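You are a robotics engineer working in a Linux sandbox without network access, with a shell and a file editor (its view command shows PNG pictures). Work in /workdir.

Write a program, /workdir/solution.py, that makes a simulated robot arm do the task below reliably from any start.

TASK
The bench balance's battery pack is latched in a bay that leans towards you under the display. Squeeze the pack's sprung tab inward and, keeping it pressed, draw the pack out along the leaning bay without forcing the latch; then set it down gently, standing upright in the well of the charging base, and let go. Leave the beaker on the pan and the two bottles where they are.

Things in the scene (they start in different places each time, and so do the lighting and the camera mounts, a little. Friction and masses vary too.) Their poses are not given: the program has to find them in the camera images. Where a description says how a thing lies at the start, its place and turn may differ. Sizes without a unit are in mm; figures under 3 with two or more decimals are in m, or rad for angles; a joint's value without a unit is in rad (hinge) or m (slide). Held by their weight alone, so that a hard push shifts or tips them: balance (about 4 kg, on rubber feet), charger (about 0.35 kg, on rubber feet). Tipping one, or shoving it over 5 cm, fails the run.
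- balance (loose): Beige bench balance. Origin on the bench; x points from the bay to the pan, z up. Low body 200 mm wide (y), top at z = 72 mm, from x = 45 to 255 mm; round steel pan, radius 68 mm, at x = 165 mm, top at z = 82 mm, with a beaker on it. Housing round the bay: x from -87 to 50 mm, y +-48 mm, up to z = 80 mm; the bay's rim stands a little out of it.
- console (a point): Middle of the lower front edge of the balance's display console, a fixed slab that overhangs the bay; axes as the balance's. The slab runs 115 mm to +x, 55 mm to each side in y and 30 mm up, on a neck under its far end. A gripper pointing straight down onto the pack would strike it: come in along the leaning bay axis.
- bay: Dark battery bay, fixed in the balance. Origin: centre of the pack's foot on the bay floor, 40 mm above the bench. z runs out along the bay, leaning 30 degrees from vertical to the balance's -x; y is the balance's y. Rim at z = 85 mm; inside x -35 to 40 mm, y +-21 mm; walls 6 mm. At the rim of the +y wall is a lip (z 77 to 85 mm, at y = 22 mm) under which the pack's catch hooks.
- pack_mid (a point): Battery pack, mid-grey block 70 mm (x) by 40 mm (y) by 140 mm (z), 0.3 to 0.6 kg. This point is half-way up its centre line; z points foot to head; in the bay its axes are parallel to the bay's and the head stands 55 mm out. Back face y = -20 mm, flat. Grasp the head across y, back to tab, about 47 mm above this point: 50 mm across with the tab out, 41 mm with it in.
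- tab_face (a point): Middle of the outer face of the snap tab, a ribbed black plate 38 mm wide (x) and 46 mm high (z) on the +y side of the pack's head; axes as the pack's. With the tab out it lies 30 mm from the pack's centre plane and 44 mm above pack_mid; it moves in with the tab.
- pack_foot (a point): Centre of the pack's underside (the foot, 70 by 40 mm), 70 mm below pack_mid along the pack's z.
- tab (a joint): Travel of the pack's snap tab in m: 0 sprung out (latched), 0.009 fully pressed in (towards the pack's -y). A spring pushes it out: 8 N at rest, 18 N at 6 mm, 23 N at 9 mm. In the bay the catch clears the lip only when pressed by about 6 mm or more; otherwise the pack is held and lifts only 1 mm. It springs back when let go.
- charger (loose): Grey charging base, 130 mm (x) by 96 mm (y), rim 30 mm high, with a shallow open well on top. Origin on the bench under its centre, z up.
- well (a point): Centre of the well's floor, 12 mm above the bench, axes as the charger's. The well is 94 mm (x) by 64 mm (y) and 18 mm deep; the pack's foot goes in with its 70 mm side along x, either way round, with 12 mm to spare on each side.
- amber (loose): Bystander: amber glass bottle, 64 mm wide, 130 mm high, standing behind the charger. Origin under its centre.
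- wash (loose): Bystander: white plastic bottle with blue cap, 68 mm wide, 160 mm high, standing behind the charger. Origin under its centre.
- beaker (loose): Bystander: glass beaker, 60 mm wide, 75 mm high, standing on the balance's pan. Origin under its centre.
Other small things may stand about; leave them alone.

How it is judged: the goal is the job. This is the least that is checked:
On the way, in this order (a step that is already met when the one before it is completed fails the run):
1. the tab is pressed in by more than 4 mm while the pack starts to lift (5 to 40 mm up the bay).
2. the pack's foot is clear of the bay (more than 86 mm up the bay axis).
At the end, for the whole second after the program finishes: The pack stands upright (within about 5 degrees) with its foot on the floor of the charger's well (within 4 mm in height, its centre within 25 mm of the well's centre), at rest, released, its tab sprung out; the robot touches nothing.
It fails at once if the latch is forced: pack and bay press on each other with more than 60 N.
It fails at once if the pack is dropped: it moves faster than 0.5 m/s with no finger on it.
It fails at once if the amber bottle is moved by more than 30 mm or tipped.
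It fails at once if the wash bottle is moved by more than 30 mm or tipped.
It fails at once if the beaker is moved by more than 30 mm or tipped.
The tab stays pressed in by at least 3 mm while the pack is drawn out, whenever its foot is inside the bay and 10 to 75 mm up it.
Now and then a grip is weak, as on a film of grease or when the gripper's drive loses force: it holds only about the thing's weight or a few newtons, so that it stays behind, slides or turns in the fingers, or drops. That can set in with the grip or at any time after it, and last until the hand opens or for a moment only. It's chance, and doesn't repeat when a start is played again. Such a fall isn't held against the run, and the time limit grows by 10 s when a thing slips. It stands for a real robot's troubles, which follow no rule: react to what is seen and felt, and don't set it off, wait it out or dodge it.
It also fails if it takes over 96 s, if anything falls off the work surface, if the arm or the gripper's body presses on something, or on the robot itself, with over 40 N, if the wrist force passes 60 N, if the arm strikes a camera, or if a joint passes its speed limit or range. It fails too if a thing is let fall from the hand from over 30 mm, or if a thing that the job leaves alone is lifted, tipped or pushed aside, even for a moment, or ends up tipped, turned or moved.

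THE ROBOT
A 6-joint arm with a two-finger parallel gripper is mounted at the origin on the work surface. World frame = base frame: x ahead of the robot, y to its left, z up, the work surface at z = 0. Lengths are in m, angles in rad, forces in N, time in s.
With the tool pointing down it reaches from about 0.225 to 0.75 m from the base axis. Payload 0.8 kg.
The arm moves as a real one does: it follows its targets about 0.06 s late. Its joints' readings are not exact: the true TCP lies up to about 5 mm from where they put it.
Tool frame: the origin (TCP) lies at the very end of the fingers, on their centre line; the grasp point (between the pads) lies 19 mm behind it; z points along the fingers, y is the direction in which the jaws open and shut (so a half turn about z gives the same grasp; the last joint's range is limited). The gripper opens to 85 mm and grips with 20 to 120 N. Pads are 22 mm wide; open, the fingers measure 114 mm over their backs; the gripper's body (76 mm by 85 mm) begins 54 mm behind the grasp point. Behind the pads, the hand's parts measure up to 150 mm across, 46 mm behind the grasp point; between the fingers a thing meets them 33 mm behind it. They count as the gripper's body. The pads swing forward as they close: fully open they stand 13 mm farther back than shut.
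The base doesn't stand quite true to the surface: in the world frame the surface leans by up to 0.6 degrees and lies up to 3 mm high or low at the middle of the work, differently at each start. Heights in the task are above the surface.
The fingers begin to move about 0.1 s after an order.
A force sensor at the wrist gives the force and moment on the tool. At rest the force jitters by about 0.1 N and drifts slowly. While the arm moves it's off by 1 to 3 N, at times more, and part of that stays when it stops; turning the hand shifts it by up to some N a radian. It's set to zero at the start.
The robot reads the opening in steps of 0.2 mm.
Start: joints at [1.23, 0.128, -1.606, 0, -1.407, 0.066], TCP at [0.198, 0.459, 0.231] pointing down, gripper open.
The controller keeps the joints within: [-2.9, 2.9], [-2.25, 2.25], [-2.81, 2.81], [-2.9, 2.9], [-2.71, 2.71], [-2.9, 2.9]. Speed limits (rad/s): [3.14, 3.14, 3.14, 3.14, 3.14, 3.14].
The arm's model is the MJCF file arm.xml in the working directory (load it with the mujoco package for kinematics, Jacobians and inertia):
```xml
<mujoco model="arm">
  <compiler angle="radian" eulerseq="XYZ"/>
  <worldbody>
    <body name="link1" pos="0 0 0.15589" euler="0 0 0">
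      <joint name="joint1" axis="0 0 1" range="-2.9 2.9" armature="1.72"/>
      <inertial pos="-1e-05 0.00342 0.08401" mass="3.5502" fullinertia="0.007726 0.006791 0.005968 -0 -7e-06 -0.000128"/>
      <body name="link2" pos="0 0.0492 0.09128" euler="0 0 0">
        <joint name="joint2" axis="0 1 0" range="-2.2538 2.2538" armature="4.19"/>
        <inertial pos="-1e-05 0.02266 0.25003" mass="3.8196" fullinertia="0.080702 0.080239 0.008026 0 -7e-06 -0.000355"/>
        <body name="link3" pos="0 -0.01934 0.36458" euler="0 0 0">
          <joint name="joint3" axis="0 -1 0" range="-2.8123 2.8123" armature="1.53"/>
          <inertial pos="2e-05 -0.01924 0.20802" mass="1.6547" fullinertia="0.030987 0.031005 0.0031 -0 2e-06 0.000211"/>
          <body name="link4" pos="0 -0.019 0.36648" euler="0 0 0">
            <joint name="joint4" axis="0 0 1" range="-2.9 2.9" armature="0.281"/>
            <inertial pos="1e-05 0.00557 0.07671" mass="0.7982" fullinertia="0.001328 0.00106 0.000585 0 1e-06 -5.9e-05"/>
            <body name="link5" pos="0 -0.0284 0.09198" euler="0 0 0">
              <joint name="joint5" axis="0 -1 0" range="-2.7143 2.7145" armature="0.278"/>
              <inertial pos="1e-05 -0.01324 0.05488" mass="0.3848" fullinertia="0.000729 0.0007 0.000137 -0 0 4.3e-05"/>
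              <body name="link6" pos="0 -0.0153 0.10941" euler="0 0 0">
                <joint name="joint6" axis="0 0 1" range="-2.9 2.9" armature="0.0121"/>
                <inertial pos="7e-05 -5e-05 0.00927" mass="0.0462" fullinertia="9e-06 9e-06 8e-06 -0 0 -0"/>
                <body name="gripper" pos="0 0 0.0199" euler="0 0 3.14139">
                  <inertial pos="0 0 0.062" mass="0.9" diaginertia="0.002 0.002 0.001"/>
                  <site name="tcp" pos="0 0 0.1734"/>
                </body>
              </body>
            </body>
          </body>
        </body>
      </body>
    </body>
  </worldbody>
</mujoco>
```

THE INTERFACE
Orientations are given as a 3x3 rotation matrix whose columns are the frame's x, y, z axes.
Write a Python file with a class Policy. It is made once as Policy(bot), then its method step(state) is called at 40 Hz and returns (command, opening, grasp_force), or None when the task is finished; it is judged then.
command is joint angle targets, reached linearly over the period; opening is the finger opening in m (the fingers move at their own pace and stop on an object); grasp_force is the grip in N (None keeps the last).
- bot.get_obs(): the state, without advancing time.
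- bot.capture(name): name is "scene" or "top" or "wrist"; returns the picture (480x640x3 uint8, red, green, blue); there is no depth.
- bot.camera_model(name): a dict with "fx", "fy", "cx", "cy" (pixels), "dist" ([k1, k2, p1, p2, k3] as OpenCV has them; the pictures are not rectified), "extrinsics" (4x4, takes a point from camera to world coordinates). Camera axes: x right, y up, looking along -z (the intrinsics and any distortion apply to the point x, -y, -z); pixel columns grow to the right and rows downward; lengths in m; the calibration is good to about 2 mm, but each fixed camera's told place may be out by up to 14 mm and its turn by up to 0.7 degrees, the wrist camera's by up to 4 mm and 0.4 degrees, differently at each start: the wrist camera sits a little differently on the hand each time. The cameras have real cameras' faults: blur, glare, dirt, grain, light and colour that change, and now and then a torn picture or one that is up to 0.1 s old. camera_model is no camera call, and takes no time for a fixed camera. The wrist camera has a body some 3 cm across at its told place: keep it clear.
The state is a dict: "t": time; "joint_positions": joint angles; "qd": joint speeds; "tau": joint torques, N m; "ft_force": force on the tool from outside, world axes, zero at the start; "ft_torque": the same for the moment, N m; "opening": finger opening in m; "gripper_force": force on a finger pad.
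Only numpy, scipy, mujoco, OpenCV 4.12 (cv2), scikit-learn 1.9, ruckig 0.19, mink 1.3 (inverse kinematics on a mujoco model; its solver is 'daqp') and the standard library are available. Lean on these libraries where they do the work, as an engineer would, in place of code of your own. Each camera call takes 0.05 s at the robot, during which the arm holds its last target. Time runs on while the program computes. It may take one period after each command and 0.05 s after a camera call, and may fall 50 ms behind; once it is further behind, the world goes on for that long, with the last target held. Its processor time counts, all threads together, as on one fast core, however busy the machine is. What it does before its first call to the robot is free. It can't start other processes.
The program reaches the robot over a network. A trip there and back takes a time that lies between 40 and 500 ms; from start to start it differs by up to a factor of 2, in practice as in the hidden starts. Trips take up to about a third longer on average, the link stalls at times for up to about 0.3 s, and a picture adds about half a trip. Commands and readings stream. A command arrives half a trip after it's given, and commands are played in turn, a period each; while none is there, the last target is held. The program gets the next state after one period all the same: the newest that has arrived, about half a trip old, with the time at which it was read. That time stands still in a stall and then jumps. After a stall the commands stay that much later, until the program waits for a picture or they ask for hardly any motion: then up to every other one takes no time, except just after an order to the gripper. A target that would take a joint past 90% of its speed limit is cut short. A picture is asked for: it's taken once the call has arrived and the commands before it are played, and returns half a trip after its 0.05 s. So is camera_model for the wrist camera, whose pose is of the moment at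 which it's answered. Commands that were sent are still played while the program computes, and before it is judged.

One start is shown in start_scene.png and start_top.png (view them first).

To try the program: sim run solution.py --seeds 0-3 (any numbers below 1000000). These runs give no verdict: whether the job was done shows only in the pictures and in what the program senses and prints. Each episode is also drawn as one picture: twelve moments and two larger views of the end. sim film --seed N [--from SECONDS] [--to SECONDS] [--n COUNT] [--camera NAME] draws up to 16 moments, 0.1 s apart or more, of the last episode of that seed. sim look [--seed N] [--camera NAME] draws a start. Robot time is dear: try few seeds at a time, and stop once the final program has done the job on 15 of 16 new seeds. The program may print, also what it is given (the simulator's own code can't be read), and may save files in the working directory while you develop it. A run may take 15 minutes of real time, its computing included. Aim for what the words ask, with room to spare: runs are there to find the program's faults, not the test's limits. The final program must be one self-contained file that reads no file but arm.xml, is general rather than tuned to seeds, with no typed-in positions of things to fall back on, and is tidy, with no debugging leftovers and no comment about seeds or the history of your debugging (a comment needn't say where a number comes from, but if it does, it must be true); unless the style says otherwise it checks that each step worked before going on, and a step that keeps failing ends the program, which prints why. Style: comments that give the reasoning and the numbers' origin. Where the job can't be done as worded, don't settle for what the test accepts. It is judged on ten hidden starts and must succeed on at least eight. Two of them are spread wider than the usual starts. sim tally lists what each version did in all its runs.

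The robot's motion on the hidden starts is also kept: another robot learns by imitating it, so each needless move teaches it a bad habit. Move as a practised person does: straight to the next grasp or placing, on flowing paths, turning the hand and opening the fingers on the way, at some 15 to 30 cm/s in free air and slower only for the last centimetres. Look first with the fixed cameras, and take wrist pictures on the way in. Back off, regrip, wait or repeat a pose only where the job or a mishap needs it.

View /workdir/start_scene.png

View /workdir/start_top.png

```bash
cd /workdir; ls -la; sim --help; nproc; python -V; pip list 2>/dev/null
```

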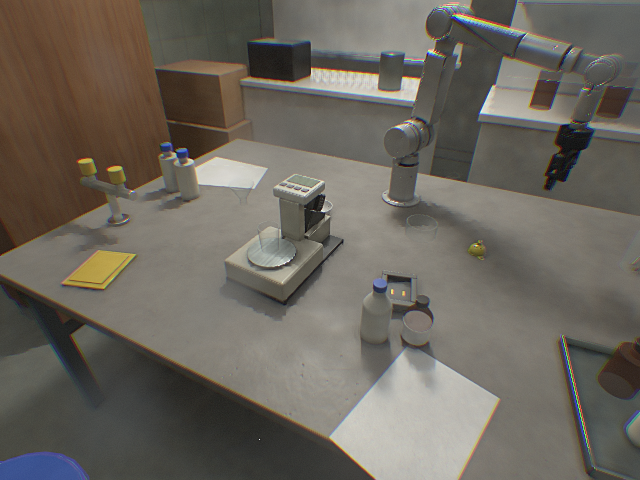

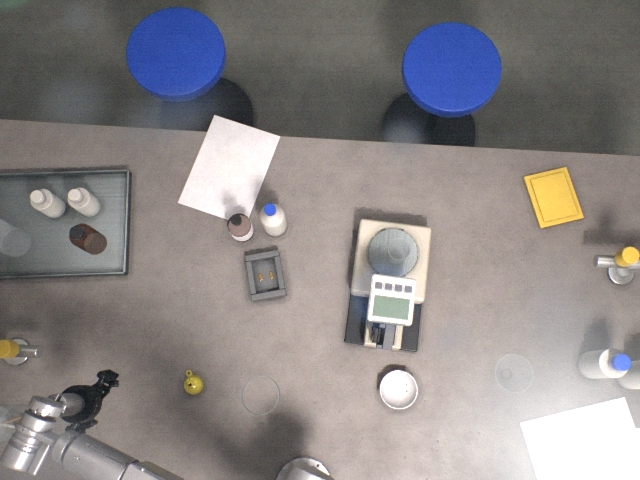

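```text
total 896
drwxr-xr-x  3 agent agent   4096 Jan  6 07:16 .
drwxr-xr-x 23 root  root    4096 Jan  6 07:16 ..
-rw-r--r--  1 agent agent   2066 Jan  1  1970 arm.xml
drwxr-xr-x  2 agent agent   4096 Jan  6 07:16 pics
-rw-r--r--  1 agent agent 439054 Jan  1  1970 start_scene.png
-rw-r--r--  1 agent agent 455653 Jan  1  1970 start_top.png
usage: sim [-h] {run,look,film,tally} ...

positional arguments:
  {run,look,film,tally}

options:
  -h, --help            show this help message and exit
4
Python 3.13.15
```

```bash
cd /workdir; for c in run look film tally; do sim $c --help; done; ls pics; python -c "
import cv2,mujoco,ruckig,mink,scipy,sklearn;print(mujoco.__version__,scipy.__version__)
try:
  import matplotlib;print('mpl')
except Exception as e: print(e)"
```

```text
usage: sim run [-h] [--seeds SEEDS] [--film] program

positional arguments:
  program

options:
  -h, --help     show this help message and exit
  --seeds SEEDS
  --film
usage: sim look [-h] [--seed SEED] [--camera CAMERA]

options:
  -h, --help       show this help message and exit
  --seed SEED
  --camera CAMERA
usage: sim film [-h] [--seed SEED] [--from START] [--to STOP] [--n N]
                [--camera CAMERA]

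options:
  -h, --help       show this help message and exit
  --seed SEED
  --from START
  --to STOP
  --n N
  --camera CAMERA
usage: sim tally [-h] [program]

positional arguments:
  program

options:
  -h, --help  show this help message and exit
3.10.0 1.16.1
No module named 'matplotlib'
```

```bash
cd /workdir; mkdir -p data dev; cat > dev/grab.py <<'E'
import numpy as np, pickle, time, os, glob
class Policy:
    def __init__(s, bot):
        s.bot=bot
    def step(s, st):
        b=s.bot; d={'st':st}
        for n in ('top','scene','wrist'):
            t0=b.get_obs()['t']
            d[n]=b.capture(n); d[n+'_m']=b.camera_model(n)
            print(n,t0,b.get_obs()['t'])
        d['top2']=b.capture('top'); d['scene2']=b.capture('scene')
        import hashlib
        fn='/workdir/data/g_%d.pkl'%(time.time()*1000)
        pickle.dump(d,open(fn,'wb')); print(fn)
        np.set_printoptions(precision=4,suppress=True)
        print(st)
        for n in ('top','scene','wrist'): print(d[n+'_m'])
        return None
E
time sim run dev/grab.py --seeds 0-1; ls data pics
```

```text
seed 0: ran (2.84 s)
  peaks (forces smoothed over 0.04 s; joint_speed as a share of its limit): {'wrist_N': 0.02, 'joint_speed': 0.0}
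  printed:
    top 0.0 0.2
    scene 0.2 0.4833
    wrist 0.4833 0.9083
    /workdir/data/g_1799219807832.pkl
    {'t': 0.0, 'joint_positions': array([ 1.2297,  0.1286, -1.6064,  0.0001, -1.407 ,  0.0659]), 'qd': array([ 0.0008, -0.0005, -0.0023, -0.0011, -0.0008, -0.0004]), 'tau': array([ -0.015 , -15.7287,  13.8548,  -0.5186,  -0.0203,   0.0026]), 'ft_force': array([0., 0., 0.]), 'ft_torque': array([-0.0001, -0.0013,  0.0008]), 'gripper_force': 0.0, 'opening': 0.085352}
    {'fx': 600.9, 'fy': 600.9, 'cx': 331.6, 'cy': 251.7, 'dist': array([0.0297, 0.    , 0.    , 0.    , 0.    ]), 'extrinsics': array([[ 0.0136,  0.9782, -0.2072,  0.258 ],
           [-0.9999,  0.0127, -0.0054, -0.061 ],
           [-0.0026,  0.2072,  0.9783,  1.6777],
           [ 0.    ,  0.    ,  0.    ,  1.    ]])}
    {'fx': 366.18, 'fy': 366.23, 'cx': 321.49, 'cy': 235.12, 'dist': array([-0.033 ,  0.0374,  0.0003, -0.0001, -0.013 ]), 'extrinsics': array([[-0.3854, -0.5406,  0.7478,  1.2977],
           [ 0.9226, -0.2423,  0.3003,  0.2363],
           [ 0.0189,  0.8057,  0.5921,  0.7089],
           [ 0.    ,  0.    ,  0.    ,  1.    ]])}
    {'fx': 388.8, 'fy': 388.44, 'cx': 320.45, 'cy': 241.48, 'dist': array([-0.0533,  0.0614, -0.0001,  0.0003, -0.0201]), 'extrinsics': array([[ 0.9186,  0.3801,  0.1079,  0.2169],
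           [-0.3952,  0.8837,  0.2509,  0.5256],
           [ 0.    , -0.2731,  0.962 ,  0.3735],
           [ 0.    ,  0.    ,  0.    ,  1.    ]])}
seed 1: ran (2.83 s)
  peaks (forces smoothed over 0.04 s; joint_speed as a share of its limit): {'wrist_N': 0.02, 'joint_speed': 0.0}
  printed:
    top 0.0 0.2
    scene 0.2 0.475
    wrist 0.475 0.9
    /workdir/data/g_1799219807734.pkl
    {'t': 0.0, 'joint_positions': array([ 1.2297,  0.1286, -1.6073,  0.0001, -1.407 ,  0.0659]), 'qd': array([-0.0003,  0.0003, -0.0018,  0.0005,  0.0021,  0.0013]), 'tau': array([ -0.1243, -15.5731,  12.7101,  -0.5293,   0.0002,   0.006 ]), 'ft_force': array([0., 0., 0.]), 'ft_torque': array([0.0149, 0.0099, 0.0056]), 'gripper_force': 0.0, 'opening': 0.085352}
    {'fx': 600.9, 'fy': 600.9, 'cx': 331.6, 'cy': 251.7, 'dist': array([0.0297, 0.    , 0.    , 0.    , 0.    ]), 'extrinsics': array([[-0.0818,  0.9753, -0.2051,  0.2609],
           [-0.9966, -0.0811,  0.0116, -0.0271],
           [-0.0053,  0.2054,  0.9787,  1.6531],
           [ 0.    ,  0.    ,  0.    ,  1.    ]])}
    {'fx': 366.18, 'fy': 366.23, 'cx': 321.49, 'cy': 235.12, 'dist': array([-0.033 ,  0.0374,  0.0003, -0.0001, -0.013 ]), 'extrinsics': array([[-0.4165, -0.557 ,  0.7185,  1.2909],
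           [ 0.909 , -0.2456,  0.3366,  0.2637],
           [-0.011 ,  0.7934,  0.6086,  0.6914],
           [ 0.    ,  0.    ,  0.    ,  1.    ]])}
    {'fx': 388.8, 'fy': 388.44, 'cx': 320.45, 'cy': 241.48, 'dist': array([-0.0533,  0.0614, -0.0001,  0.0003, -0.0201]), 'extrinsics': array([[ 0.9186,  0.38  ,  0.1082,  0.2168],
           [-0.3952,  0.8835,  0.2517,  0.5254],
           [ 0.0001, -0.274 ,  0.9617,  0.373 ],
           [ 0.    ,  0.    ,  0.    ,  1.    ]])}
2 run
data:
g_1799219807734.pkl
g_1799219807832.pkl

pics:

real	0m4.702s
user	0m0.016s
sys	0m0.008s
```

```bash
cd /workdir; for s in 0 1 2 3; do sim look --seed $s --camera top; done;  sim look --seed 1; sim look --seed 1 --camera wrist; sim look --seed 1 --camera foo; ls -la pics; sim tally
```

```text
picture: /workdir/pics/look_1.png
picture: /workdir/pics/look_2.png
picture: /workdir/pics/look_3.png
picture: /workdir/pics/look_4.png
picture: /workdir/pics/look_5.png
picture: /workdir/pics/look_6.png
total 2408
drwxr-xr-x 2 agent agent   4096 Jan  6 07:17 .
drwxr-xr-x 5 agent agent   4096 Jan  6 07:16 ..
-rw-r--r-- 1 agent agent 332038 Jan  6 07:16 look_1.png
-rw-r--r-- 1 agent agent 370683 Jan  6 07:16 look_2.png
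-rw-r--r-- 1 agent agent 544753 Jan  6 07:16 look_3.png
-rw-r--r-- 1 agent agent 408764 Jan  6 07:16 look_4.png
-rw-r--r-- 1 agent agent 443932 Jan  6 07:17 look_5.png
-rw-r--r-- 1 agent agent 347213 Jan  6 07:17 look_6.png
version 1, dev/grab.py: 2 runs, on seeds 0-1; peak wrist force 0 N, highest fall 0 mm, largest shift of a thing to be left alone 0 mm
The program as it stands hasn't run.
refused: cameras: scene, top, wrist
```

```bash
cd /workdir; sim run dev/grab.py --seeds 2-13 | grep -E "seed|pkl"; cat > dev/mont.py <<'E'
import pickle,glob,cv2,numpy as np
fs=sorted(glob.glob('data/g_*.pkl'))
D=[pickle.load(open(f,'rb')) for f in fs]
for n in ('top','scene'):
    ims=[cv2.putText(np.ascontiguousarray(d[n][:,:,::-1]),str(i),(5,25),0,1,(0,0,255),2) for i,d in enumerate(D)]
    while len(ims)%9: ims.append(ims[0]*0)
    for k in range(0,len(ims),9):
        cv2.imwrite(f'pics/m_{n}{k//9}.png',np.vstack([np.hstack(ims[k+3*r:k+3*r+3]) for r in range(3)]))
E
python dev/mont.py
```

View /workdir/pics/m_top0.png

View /workdir/pics/m_scene0.png

View /workdir/pics/look_6.png

```text
seed 2: ran (2.81 s)
    /workdir/data/g_1799219833466.pkl
seed 3: ran (2.84 s)
    /workdir/data/g_1799219833089.pkl
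seed 4: ran (3.28 s)
    /workdir/data/g_1799219834656.pkl
seed 5: ran (2.7 s)
    /workdir/data/g_1799219834109.pkl
seed 6: ran (3.03 s)
    /workdir/data/g_1799219838663.pkl
seed 7: ran (3.68 s)
    /workdir/data/g_1799219839282.pkl
seed 8: ran (3.67 s)
    /workdir/data/g_1799219840122.pkl
seed 9: ran (2.74 s)
    /workdir/data/g_1799219840332.pkl
seed 10: ran (3.63 s)
    /workdir/data/g_1799219845005.pkl
seed 11: ran (3.37 s)
    /workdir/data/g_1799219844974.pkl
seed 12: ran (3.18 s)
    /workdir/data/g_1799219846223.pkl
seed 13: ran (3.61 s)
    /workdir/data/g_1799219846126.pkl
```

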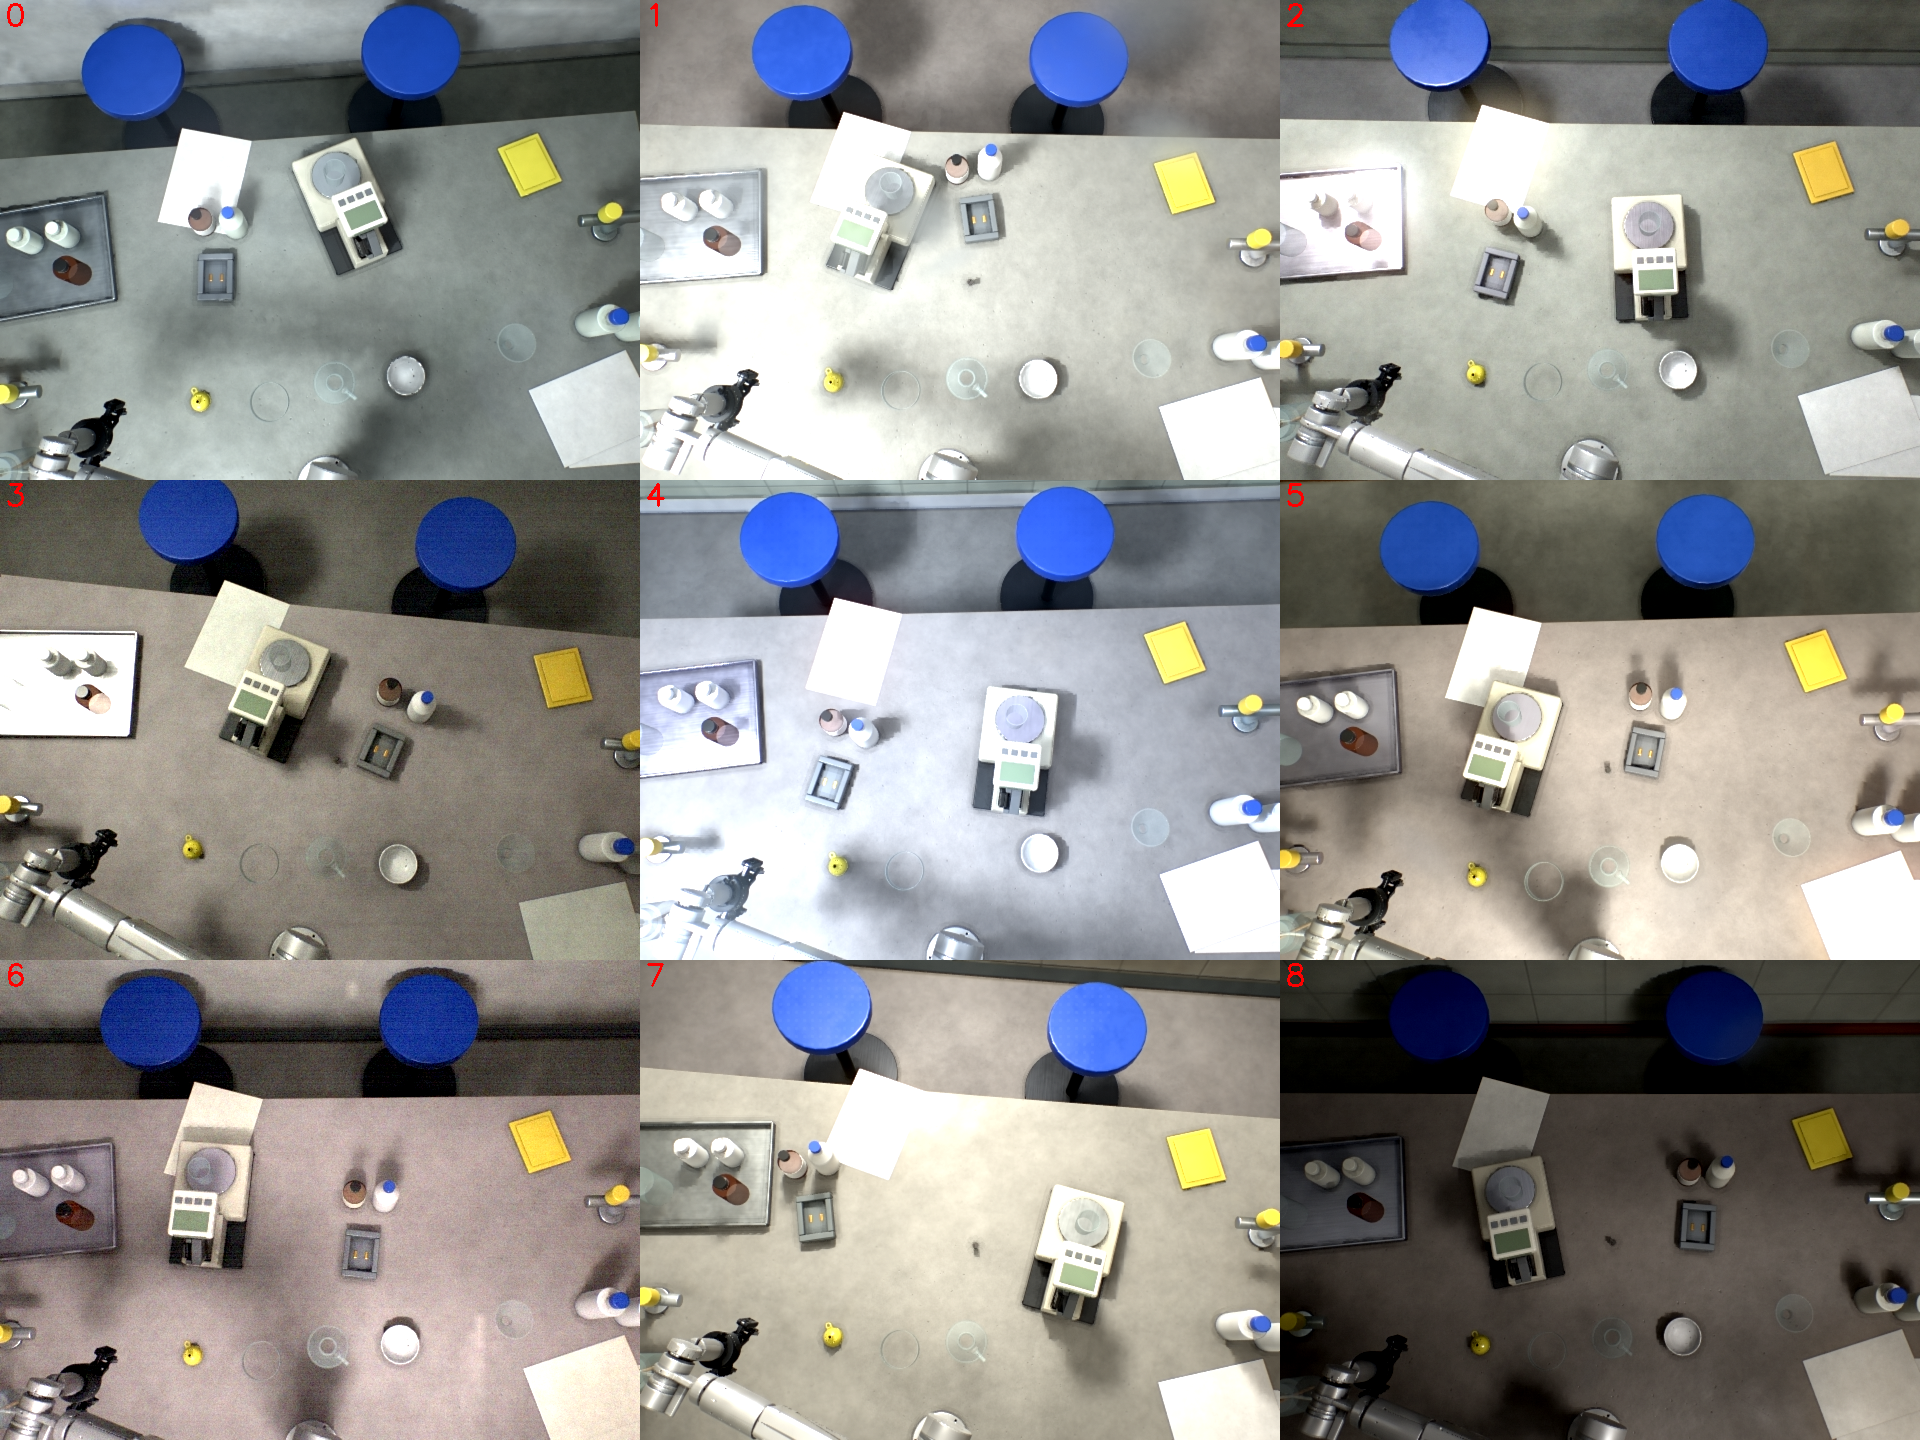

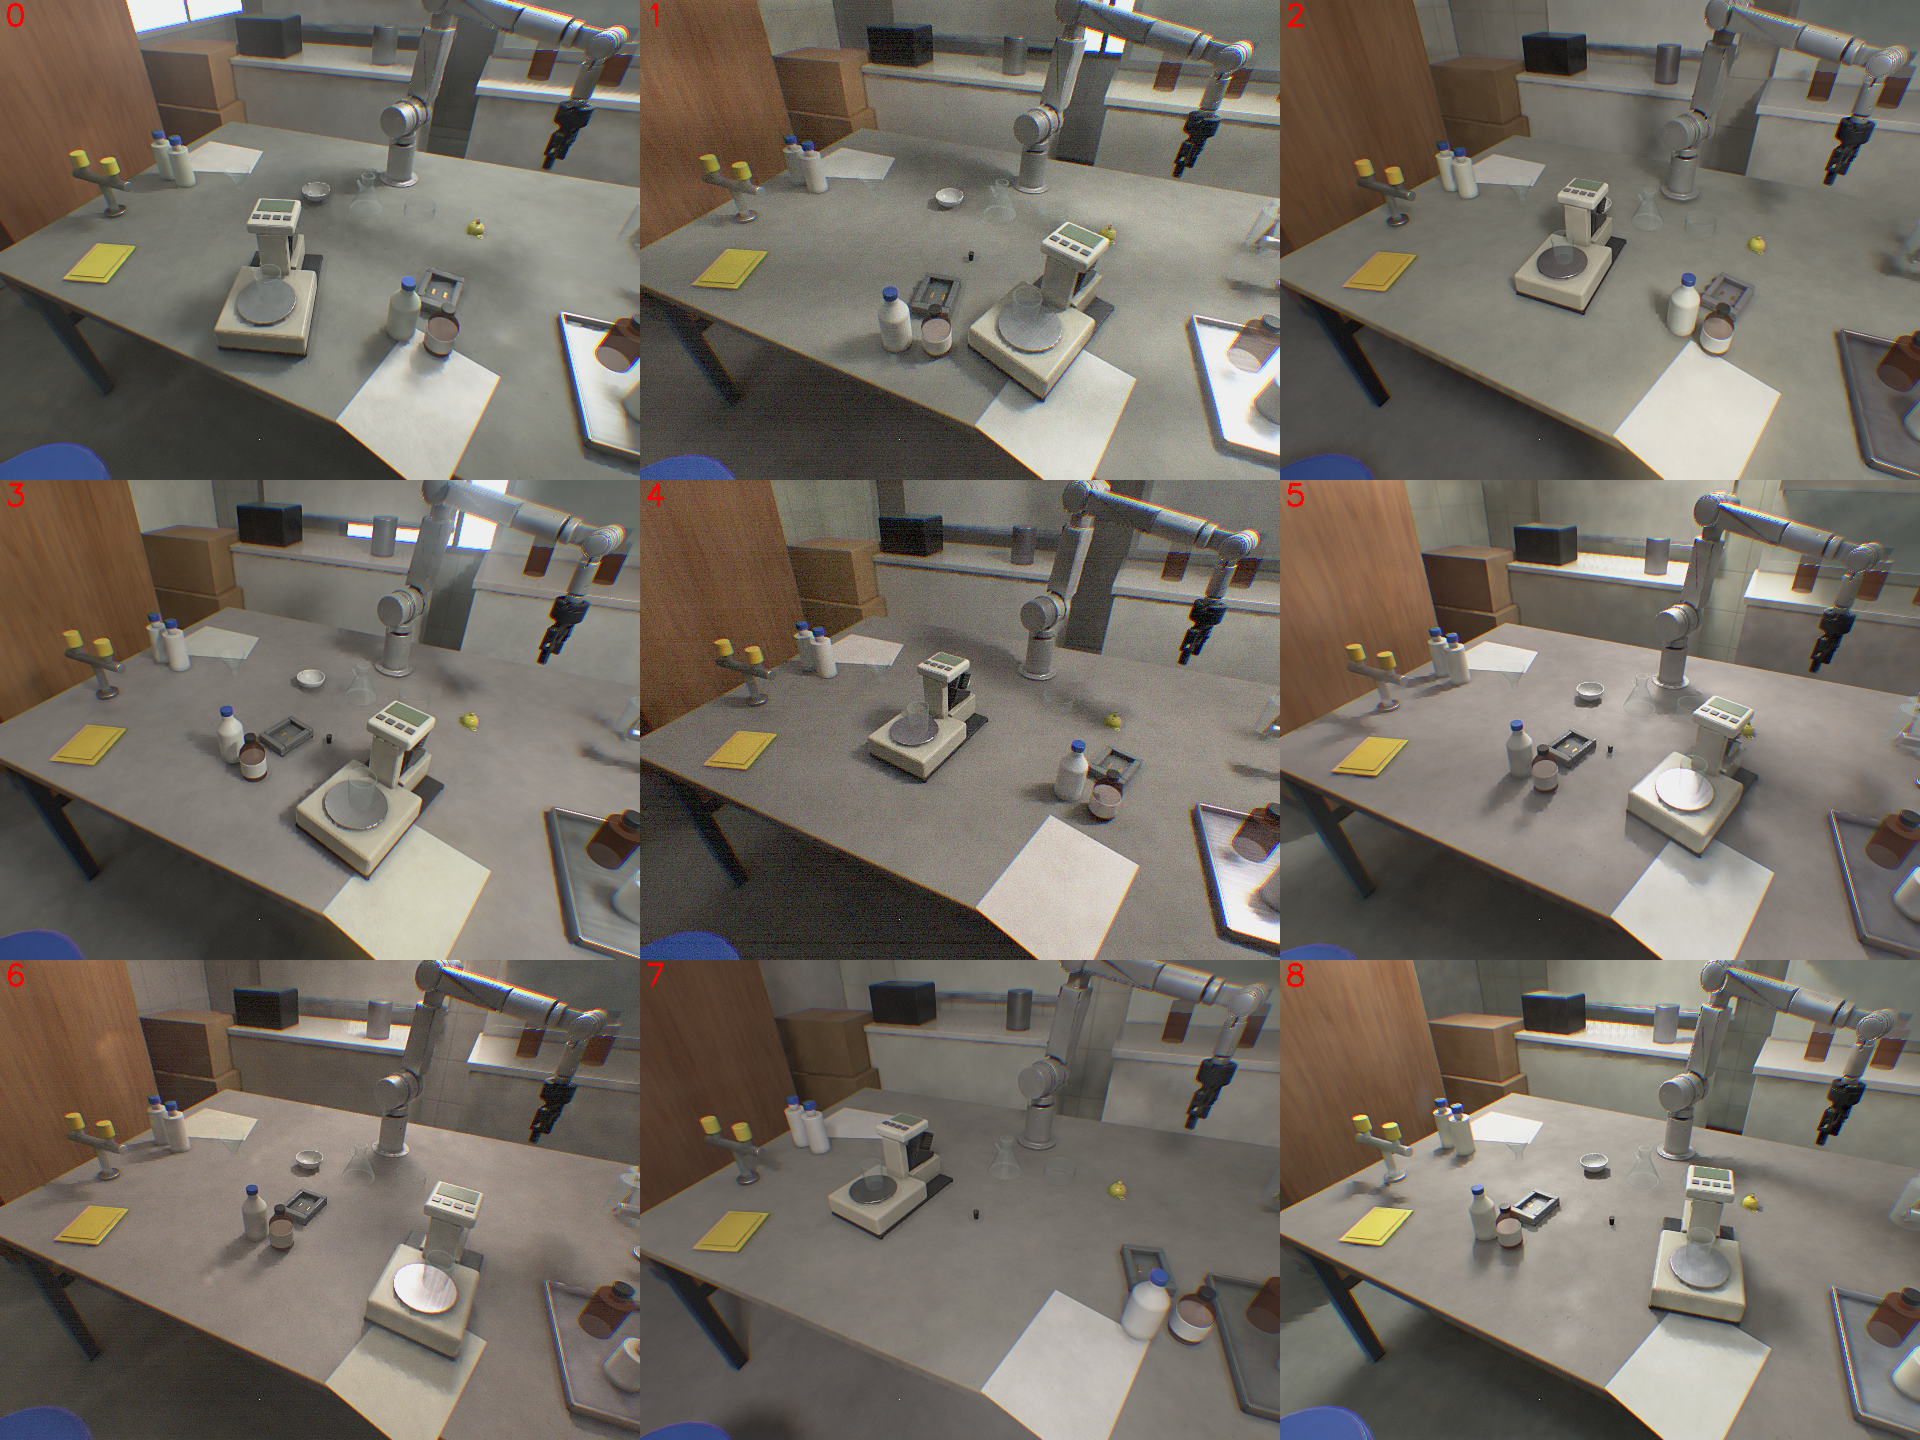

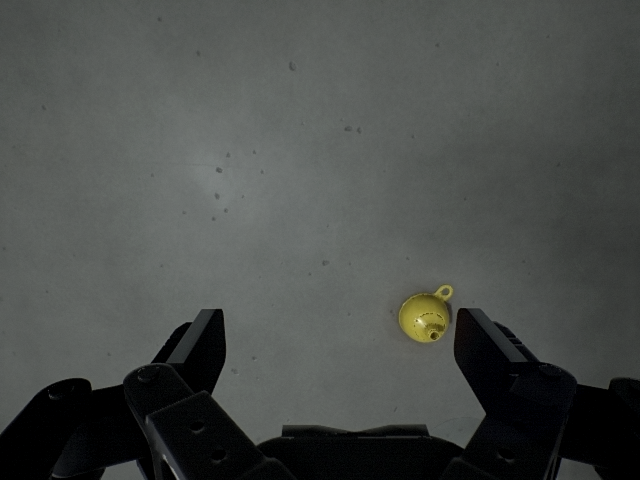

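```bash
cd /workdir; cat > dev/z.py <<'E'
import pickle,glob,cv2,numpy as np
fs=sorted(glob.glob('data/g_*.pkl'))
D=[pickle.load(open(f,'rb')) for f in fs]
def crop(i,n,x,y,w,h,s): return cv2.resize(D[i][n][y:y+h,x:x+w,::-1],None,fx=s,fy=s,interpolation=cv2.INTER_CUBIC)
a=np.hstack([crop(0,'top',280,125,150,160,5),crop(7,'top',360,215,150,160,5)])
b=np.hstack([crop(0,'top',150,180,150,140,5),crop(7,'scene',180,140,150,140,5)])
cv2.imwrite('pics/z.png',np.vstack([a,b]))
import mujoco
np.set_printoptions(precision=4,suppress=True)
m=mujoco.MjModel.from_xml_path('arm.xml');d=mujoco.MjData(m)
for g in D[:6]:
  d.qpos[:]=g['st']['joint_positions'];mujoco.mj_kinematics(m,d)
  T=np.eye(4);T[:3,:3]=d.site_xmat[0].reshape(3,3);T[:3,3]=d.site_xpos[0]
  print((np.linalg.inv(T)@g['wrist_m']['extrinsics'])[:3])
print(T)
E
python dev/z.py
```

View /workdir/pics/z.png

View /workdir/pics/m_top1.png

```text
[[ 0.0006  0.9621  0.2727  0.0685]
 [ 1.     -0.0005 -0.0003 -0.0088]
 [-0.0001  0.2727 -0.9621 -0.1424]]
[[ 0.0006  0.9621  0.2727  0.0685]
 [ 1.     -0.0005 -0.0003 -0.0088]
 [-0.0001  0.2727 -0.9621 -0.1424]]
[[ 0.0006  0.9621  0.2726  0.0685]
 [ 1.     -0.0005 -0.0003 -0.0088]
 [-0.0001  0.2726 -0.9621 -0.1425]]
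[[ 0.0006  0.9621  0.2727  0.0685]
 [ 1.     -0.0005 -0.0003 -0.0088]
 [-0.0001  0.2727 -0.9621 -0.1424]]
[[ 0.0006  0.9621  0.2727  0.0685]
 [ 1.     -0.0005 -0.0003 -0.0088]
 [-0.0001  0.2727 -0.9621 -0.1424]]
[[ 0.0006  0.9621  0.2727  0.0685]
 [ 1.     -0.0005 -0.0003 -0.0088]
 [-0.0001  0.2727 -0.9621 -0.1424]]
[[ 0.3957  0.9184 -0.0003  0.1978]
 [ 0.9184 -0.3957 -0.0004  0.4592]
 [-0.0005 -0.0001 -1.      0.2311]
 [ 0.      0.      0.      1.    ]]
```

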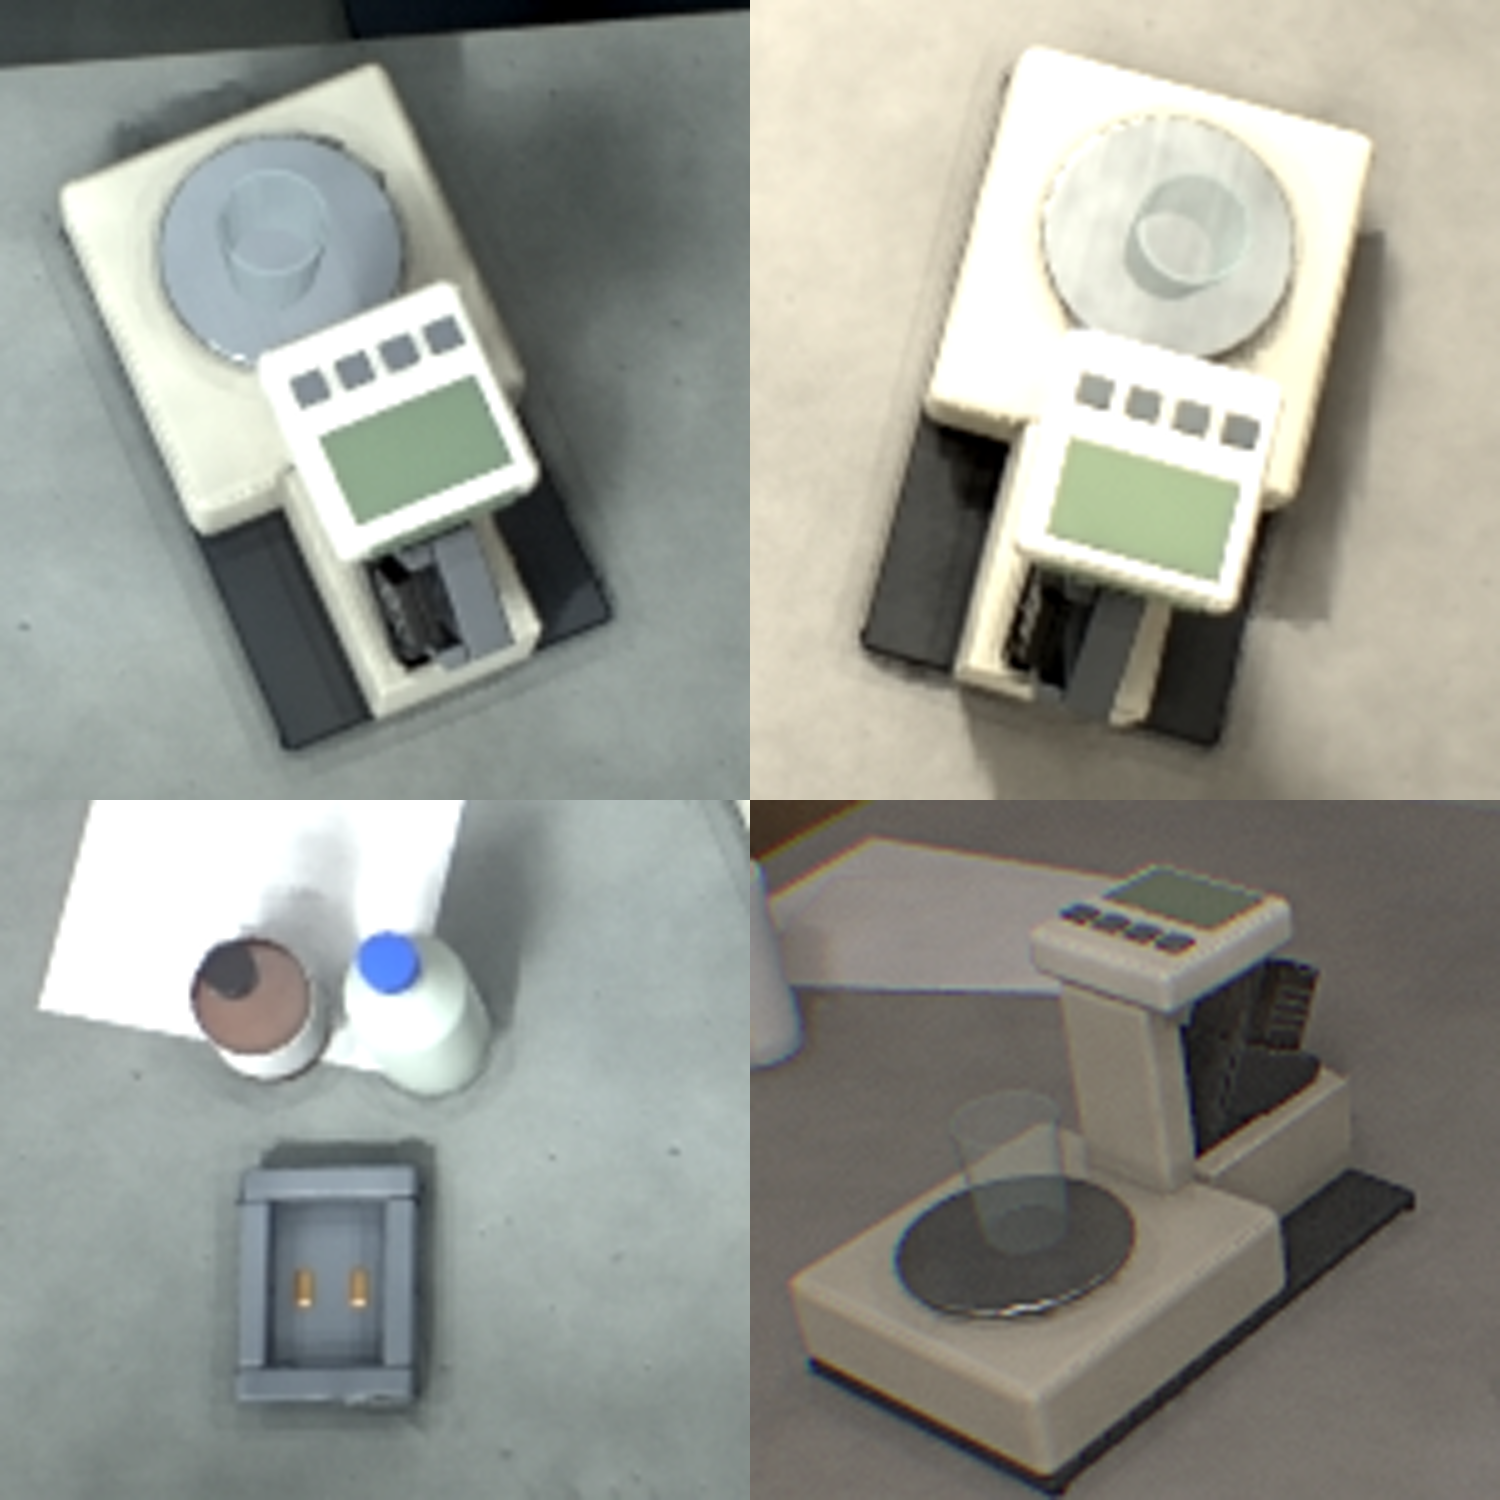

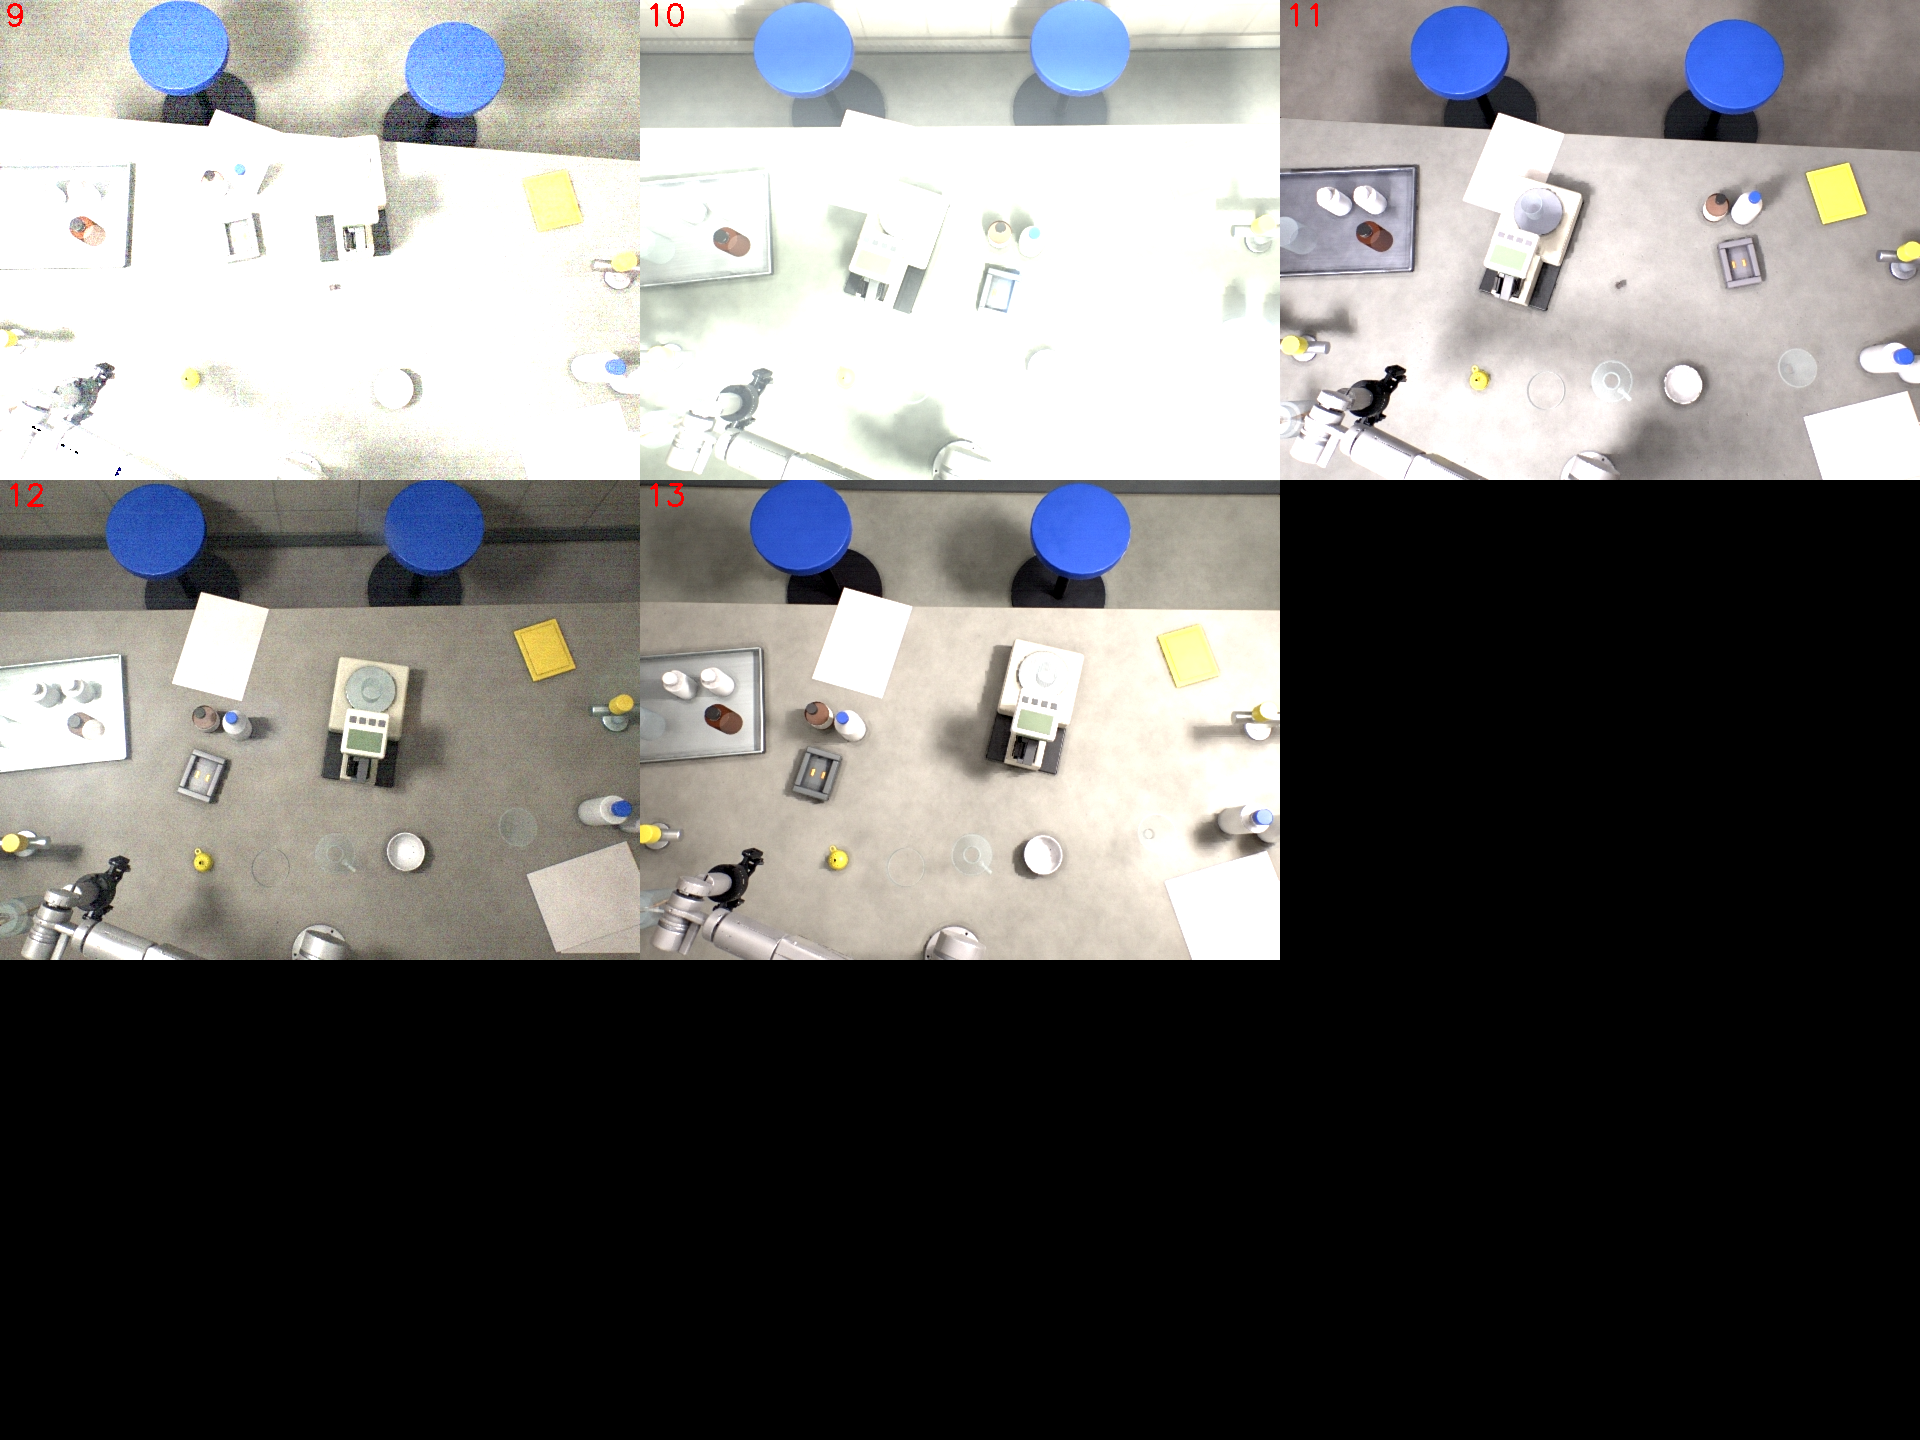

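```bash
cd /workdir; cat > dev/v0.py <<'E'
import numpy as np, cv2
class View:
    def __init__(s,img,m,T=None):
        s.K=np.array([[m['fx'],0,m['cx']],[0,m['fy'],m['cy']],[0,0,1]])
        s.rgb=cv2.undistort(img,s.K,np.asarray(m['dist']))
        s.T=np.array(m['extrinsics'] if T is None else T)@np.diag([1,-1,-1,1.])
        s.P=s.K@np.linalg.inv(s.T)[:3]
        s.gray=np.sqrt(cv2.cvtColor(s.rgb,cv2.COLOR_RGB2GRAY).astype(np.float32)+8)
    def proj(s,X):
        u=X@s.P[:,:3].T+s.P[:,3]; return u[...,:2]/u[...,2:]
    def field(s,z,x0,y0,n,step):
        g=cv2.GaussianBlur(s.gray,(0,0),0.9)
        gx=cv2.Sobel(g,-1,1,0)/8; gy=cv2.Sobel(g,-1,0,1)/8
        mag=np.hypot(gx,gy); k=2*np.median(mag)+0.05; w=mag**2/(mag**2+k*k)
        H=s.P@np.array([[0,step/2,x0],[step/2,0,y0],[0,0,z],[0,0,1]])
        wp=lambda a: cv2.warpPerspective(a,H,(2*n[1],2*n[0]),flags=cv2.INTER_LINEAR|cv2.WARP_INVERSE_MAP,borderMode=cv2.BORDER_REPLICATE)
        G=wp(g); W=wp(w)
        a=cv2.Sobel(G,-1,0,1); b=cv2.Sobel(G,-1,1,0); r=a*a+b*b+1e-9
        f=np.dstack([W*(a*a-b*b)/r,W*2*a*b/r])
        return cv2.GaussianBlur(f,(0,0),1.2)[::2,::2]
def seg(a,b,z,d=0.012):
    a=np.array(a)/1e3;b=np.array(b)/1e3;n=max(1,int(np.linalg.norm(b-a)/d)); t=(np.arange(n)+.5)/n
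    return [(*(a+(b-a)*k),z/1e3,np.arctan2(*(b-a)[::-1])+np.pi/2) for k in t]
def rect(x0,x1,y,z,d=.012): return seg((x0,-y),(x1,-y),z,d)+seg((x0,y),(x1,y),z,d)+seg((x0,-y),(x0,y),z,d)+seg((x1,-y),(x1,y),z,d)
def circ(x,r,z): return [(x/1e3+r/1e3*np.cos(a),r/1e3*np.sin(a),z/1e3,a) for a in np.linspace(0,6.283,30,endpoint=False)]
BAL=np.array(rect(45,255,100,70)+circ(165,68,82)+seg((-87,100),(45,100),12)+seg((-87,-100),(45,-100),12)+seg((-87,-100),(-87,100),12))
CH=np.array(rect(-65,65,48,30,.008)+rect(-47,47,32,30,.008))
def scores(v,M,yaws,x0=.25,y0=-.55,n=(110,220),step=.005):
    pad=int(np.hypot(M[:,0],M[:,1]).max()/step)+2
    F={z:v.field(z,x0-pad*step,y0-pad*step,(n[0]+2*pad,n[1]+2*pad),step) for z in set(M[:,2])}
    F={z:(np.ascontiguousarray(f[...,0]),np.ascontiguousarray(f[...,1])) for z,f in F.items()}
    S=np.zeros((len(yaws),*n),np.float32)
    for k,a in enumerate(yaws):
        c,s=np.cos(a),np.sin(a)
        for x,y,z,p in M:
            i=pad+round((c*x-s*y)/step);j=pad+round((s*x+c*y)/step)
            S[k]+=F[z][0][i:i+n[0],j:j+n[1]]*np.float32(np.cos(2*(p+a)))+F[z][1][i:i+n[0],j:j+n[1]]*np.float32(np.sin(2*(p+a)))
    return S/len(M)
def best(S,yaws):
    k,i,j=np.unravel_index(S.argmax(),S.shape); return np.array([.25+i*.005,-.55+j*.005,yaws[k],S.max()])
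if __name__=='__main__':
    import pickle,glob,time
    np.set_printoptions(precision=3,suppress=True)
    D=[pickle.load(open(f,'rb')) for f in sorted(glob.glob('data/g_*.pkl'))]
    out=[]
    for i,d in enumerate(D):
        t=time.time();r=[]
        for M,yaws in((BAL,np.radians(np.arange(-60,61,2.))),(CH,np.radians(np.arange(-90,90,4.)))):
            for n in('top','scene'):
                r.append(best(scores(View(d[n],d[n+'_m']),M,yaws),yaws))
        print(i,*r,round(time.time()-t,2));out.append(r)
    np.save('data/c0.npy',out)
E
python dev/v0.py
```

```text
0 [ 0.645 -0.125  0.314  0.605] [ 0.68  -0.135  0.314  0.469] [ 0.575  0.265 -0.035  0.576] [ 0.43  -0.315 -1.222  0.616] 0.51
1 [ 0.61   0.235 -0.349  0.429] [ 0.595  0.24  -0.349  0.389] [ 0.71  -0.085  0.175  0.602] [0.285 0.23  1.222 0.557] 0.5
2 [ 0.48  -0.175  0.07   0.678] [ 0.495 -0.15   0.035  0.509] [ 0.5    0.245 -0.244  0.629] [ 0.53   0.275 -0.175  0.435] 0.51
3 [ 0.62   0.175 -0.279  0.462] [ 0.605  0.18  -0.244  0.436] [ 0.57  -0.16  -0.314  0.537] [0.325 0.135 1.292 0.626] 0.52
4 [ 0.455 -0.165 -0.175  0.64 ] [ 0.46  -0.175 -0.175  0.434] [ 0.465  0.325 -0.314  0.634] [ 0.465  0.335 -0.314  0.34 ] 0.51
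5 [ 0.495  0.25  -0.314  0.581] [ 0.485  0.25  -0.314  0.529] [ 0.555 -0.15  -0.244  0.618] [ 0.55  -0.16  -0.175  0.518] 0.5
6 [ 0.555  0.275 -0.07   0.482] [ 0.56   0.28  -0.07   0.542] [0.6   0.325 1.501 0.561] [ 0.51  -0.14  -0.105  0.558] 0.5
7 [ 0.44  -0.3   -0.175  0.608] [ 0.43  -0.285 -0.209  0.527] [0.55  0.39  0.244 0.536] [0.545 0.415 0.244 0.496] 0.5
8 [0.495 0.195 0.175 0.598] [0.515 0.2   0.175 0.452] [ 0.565 -0.285 -0.105  0.638] [ 0.58  -0.29  -0.105  0.554] 0.5
9 [ 0.705 -0.085  0.175  0.342] [ 0.695 -0.08   0.209  0.484] [0.65  0.215 0.314 0.475] [ 0.455 -0.235 -1.361  0.629] 0.49
10 [ 0.505  0.21  -0.349  0.322] [ 0.525  0.205 -0.349  0.491] [ 0.465 -0.1   -0.244  0.564] [ 0.47  -0.12  -0.244  0.551] 0.49
11 [ 0.535  0.235 -0.279  0.469] [ 0.545  0.24  -0.244  0.493] [ 0.595 -0.37   0.244  0.645] [0.28  0.23  1.431 0.422] 0.51
12 [ 0.555 -0.11  -0.175  0.58 ] [ 0.53  -0.11  -0.209  0.467] [ 0.495  0.34  -0.314  0.559] [ 0.475  0.325 -0.384  0.509] 0.52
13 [ 0.58  -0.18  -0.244  0.501] [ 0.59  -0.185 -0.279  0.469] [ 0.465  0.41  -0.314  0.589] [ 0.28  -0.395  1.361  0.599] 0.51
```

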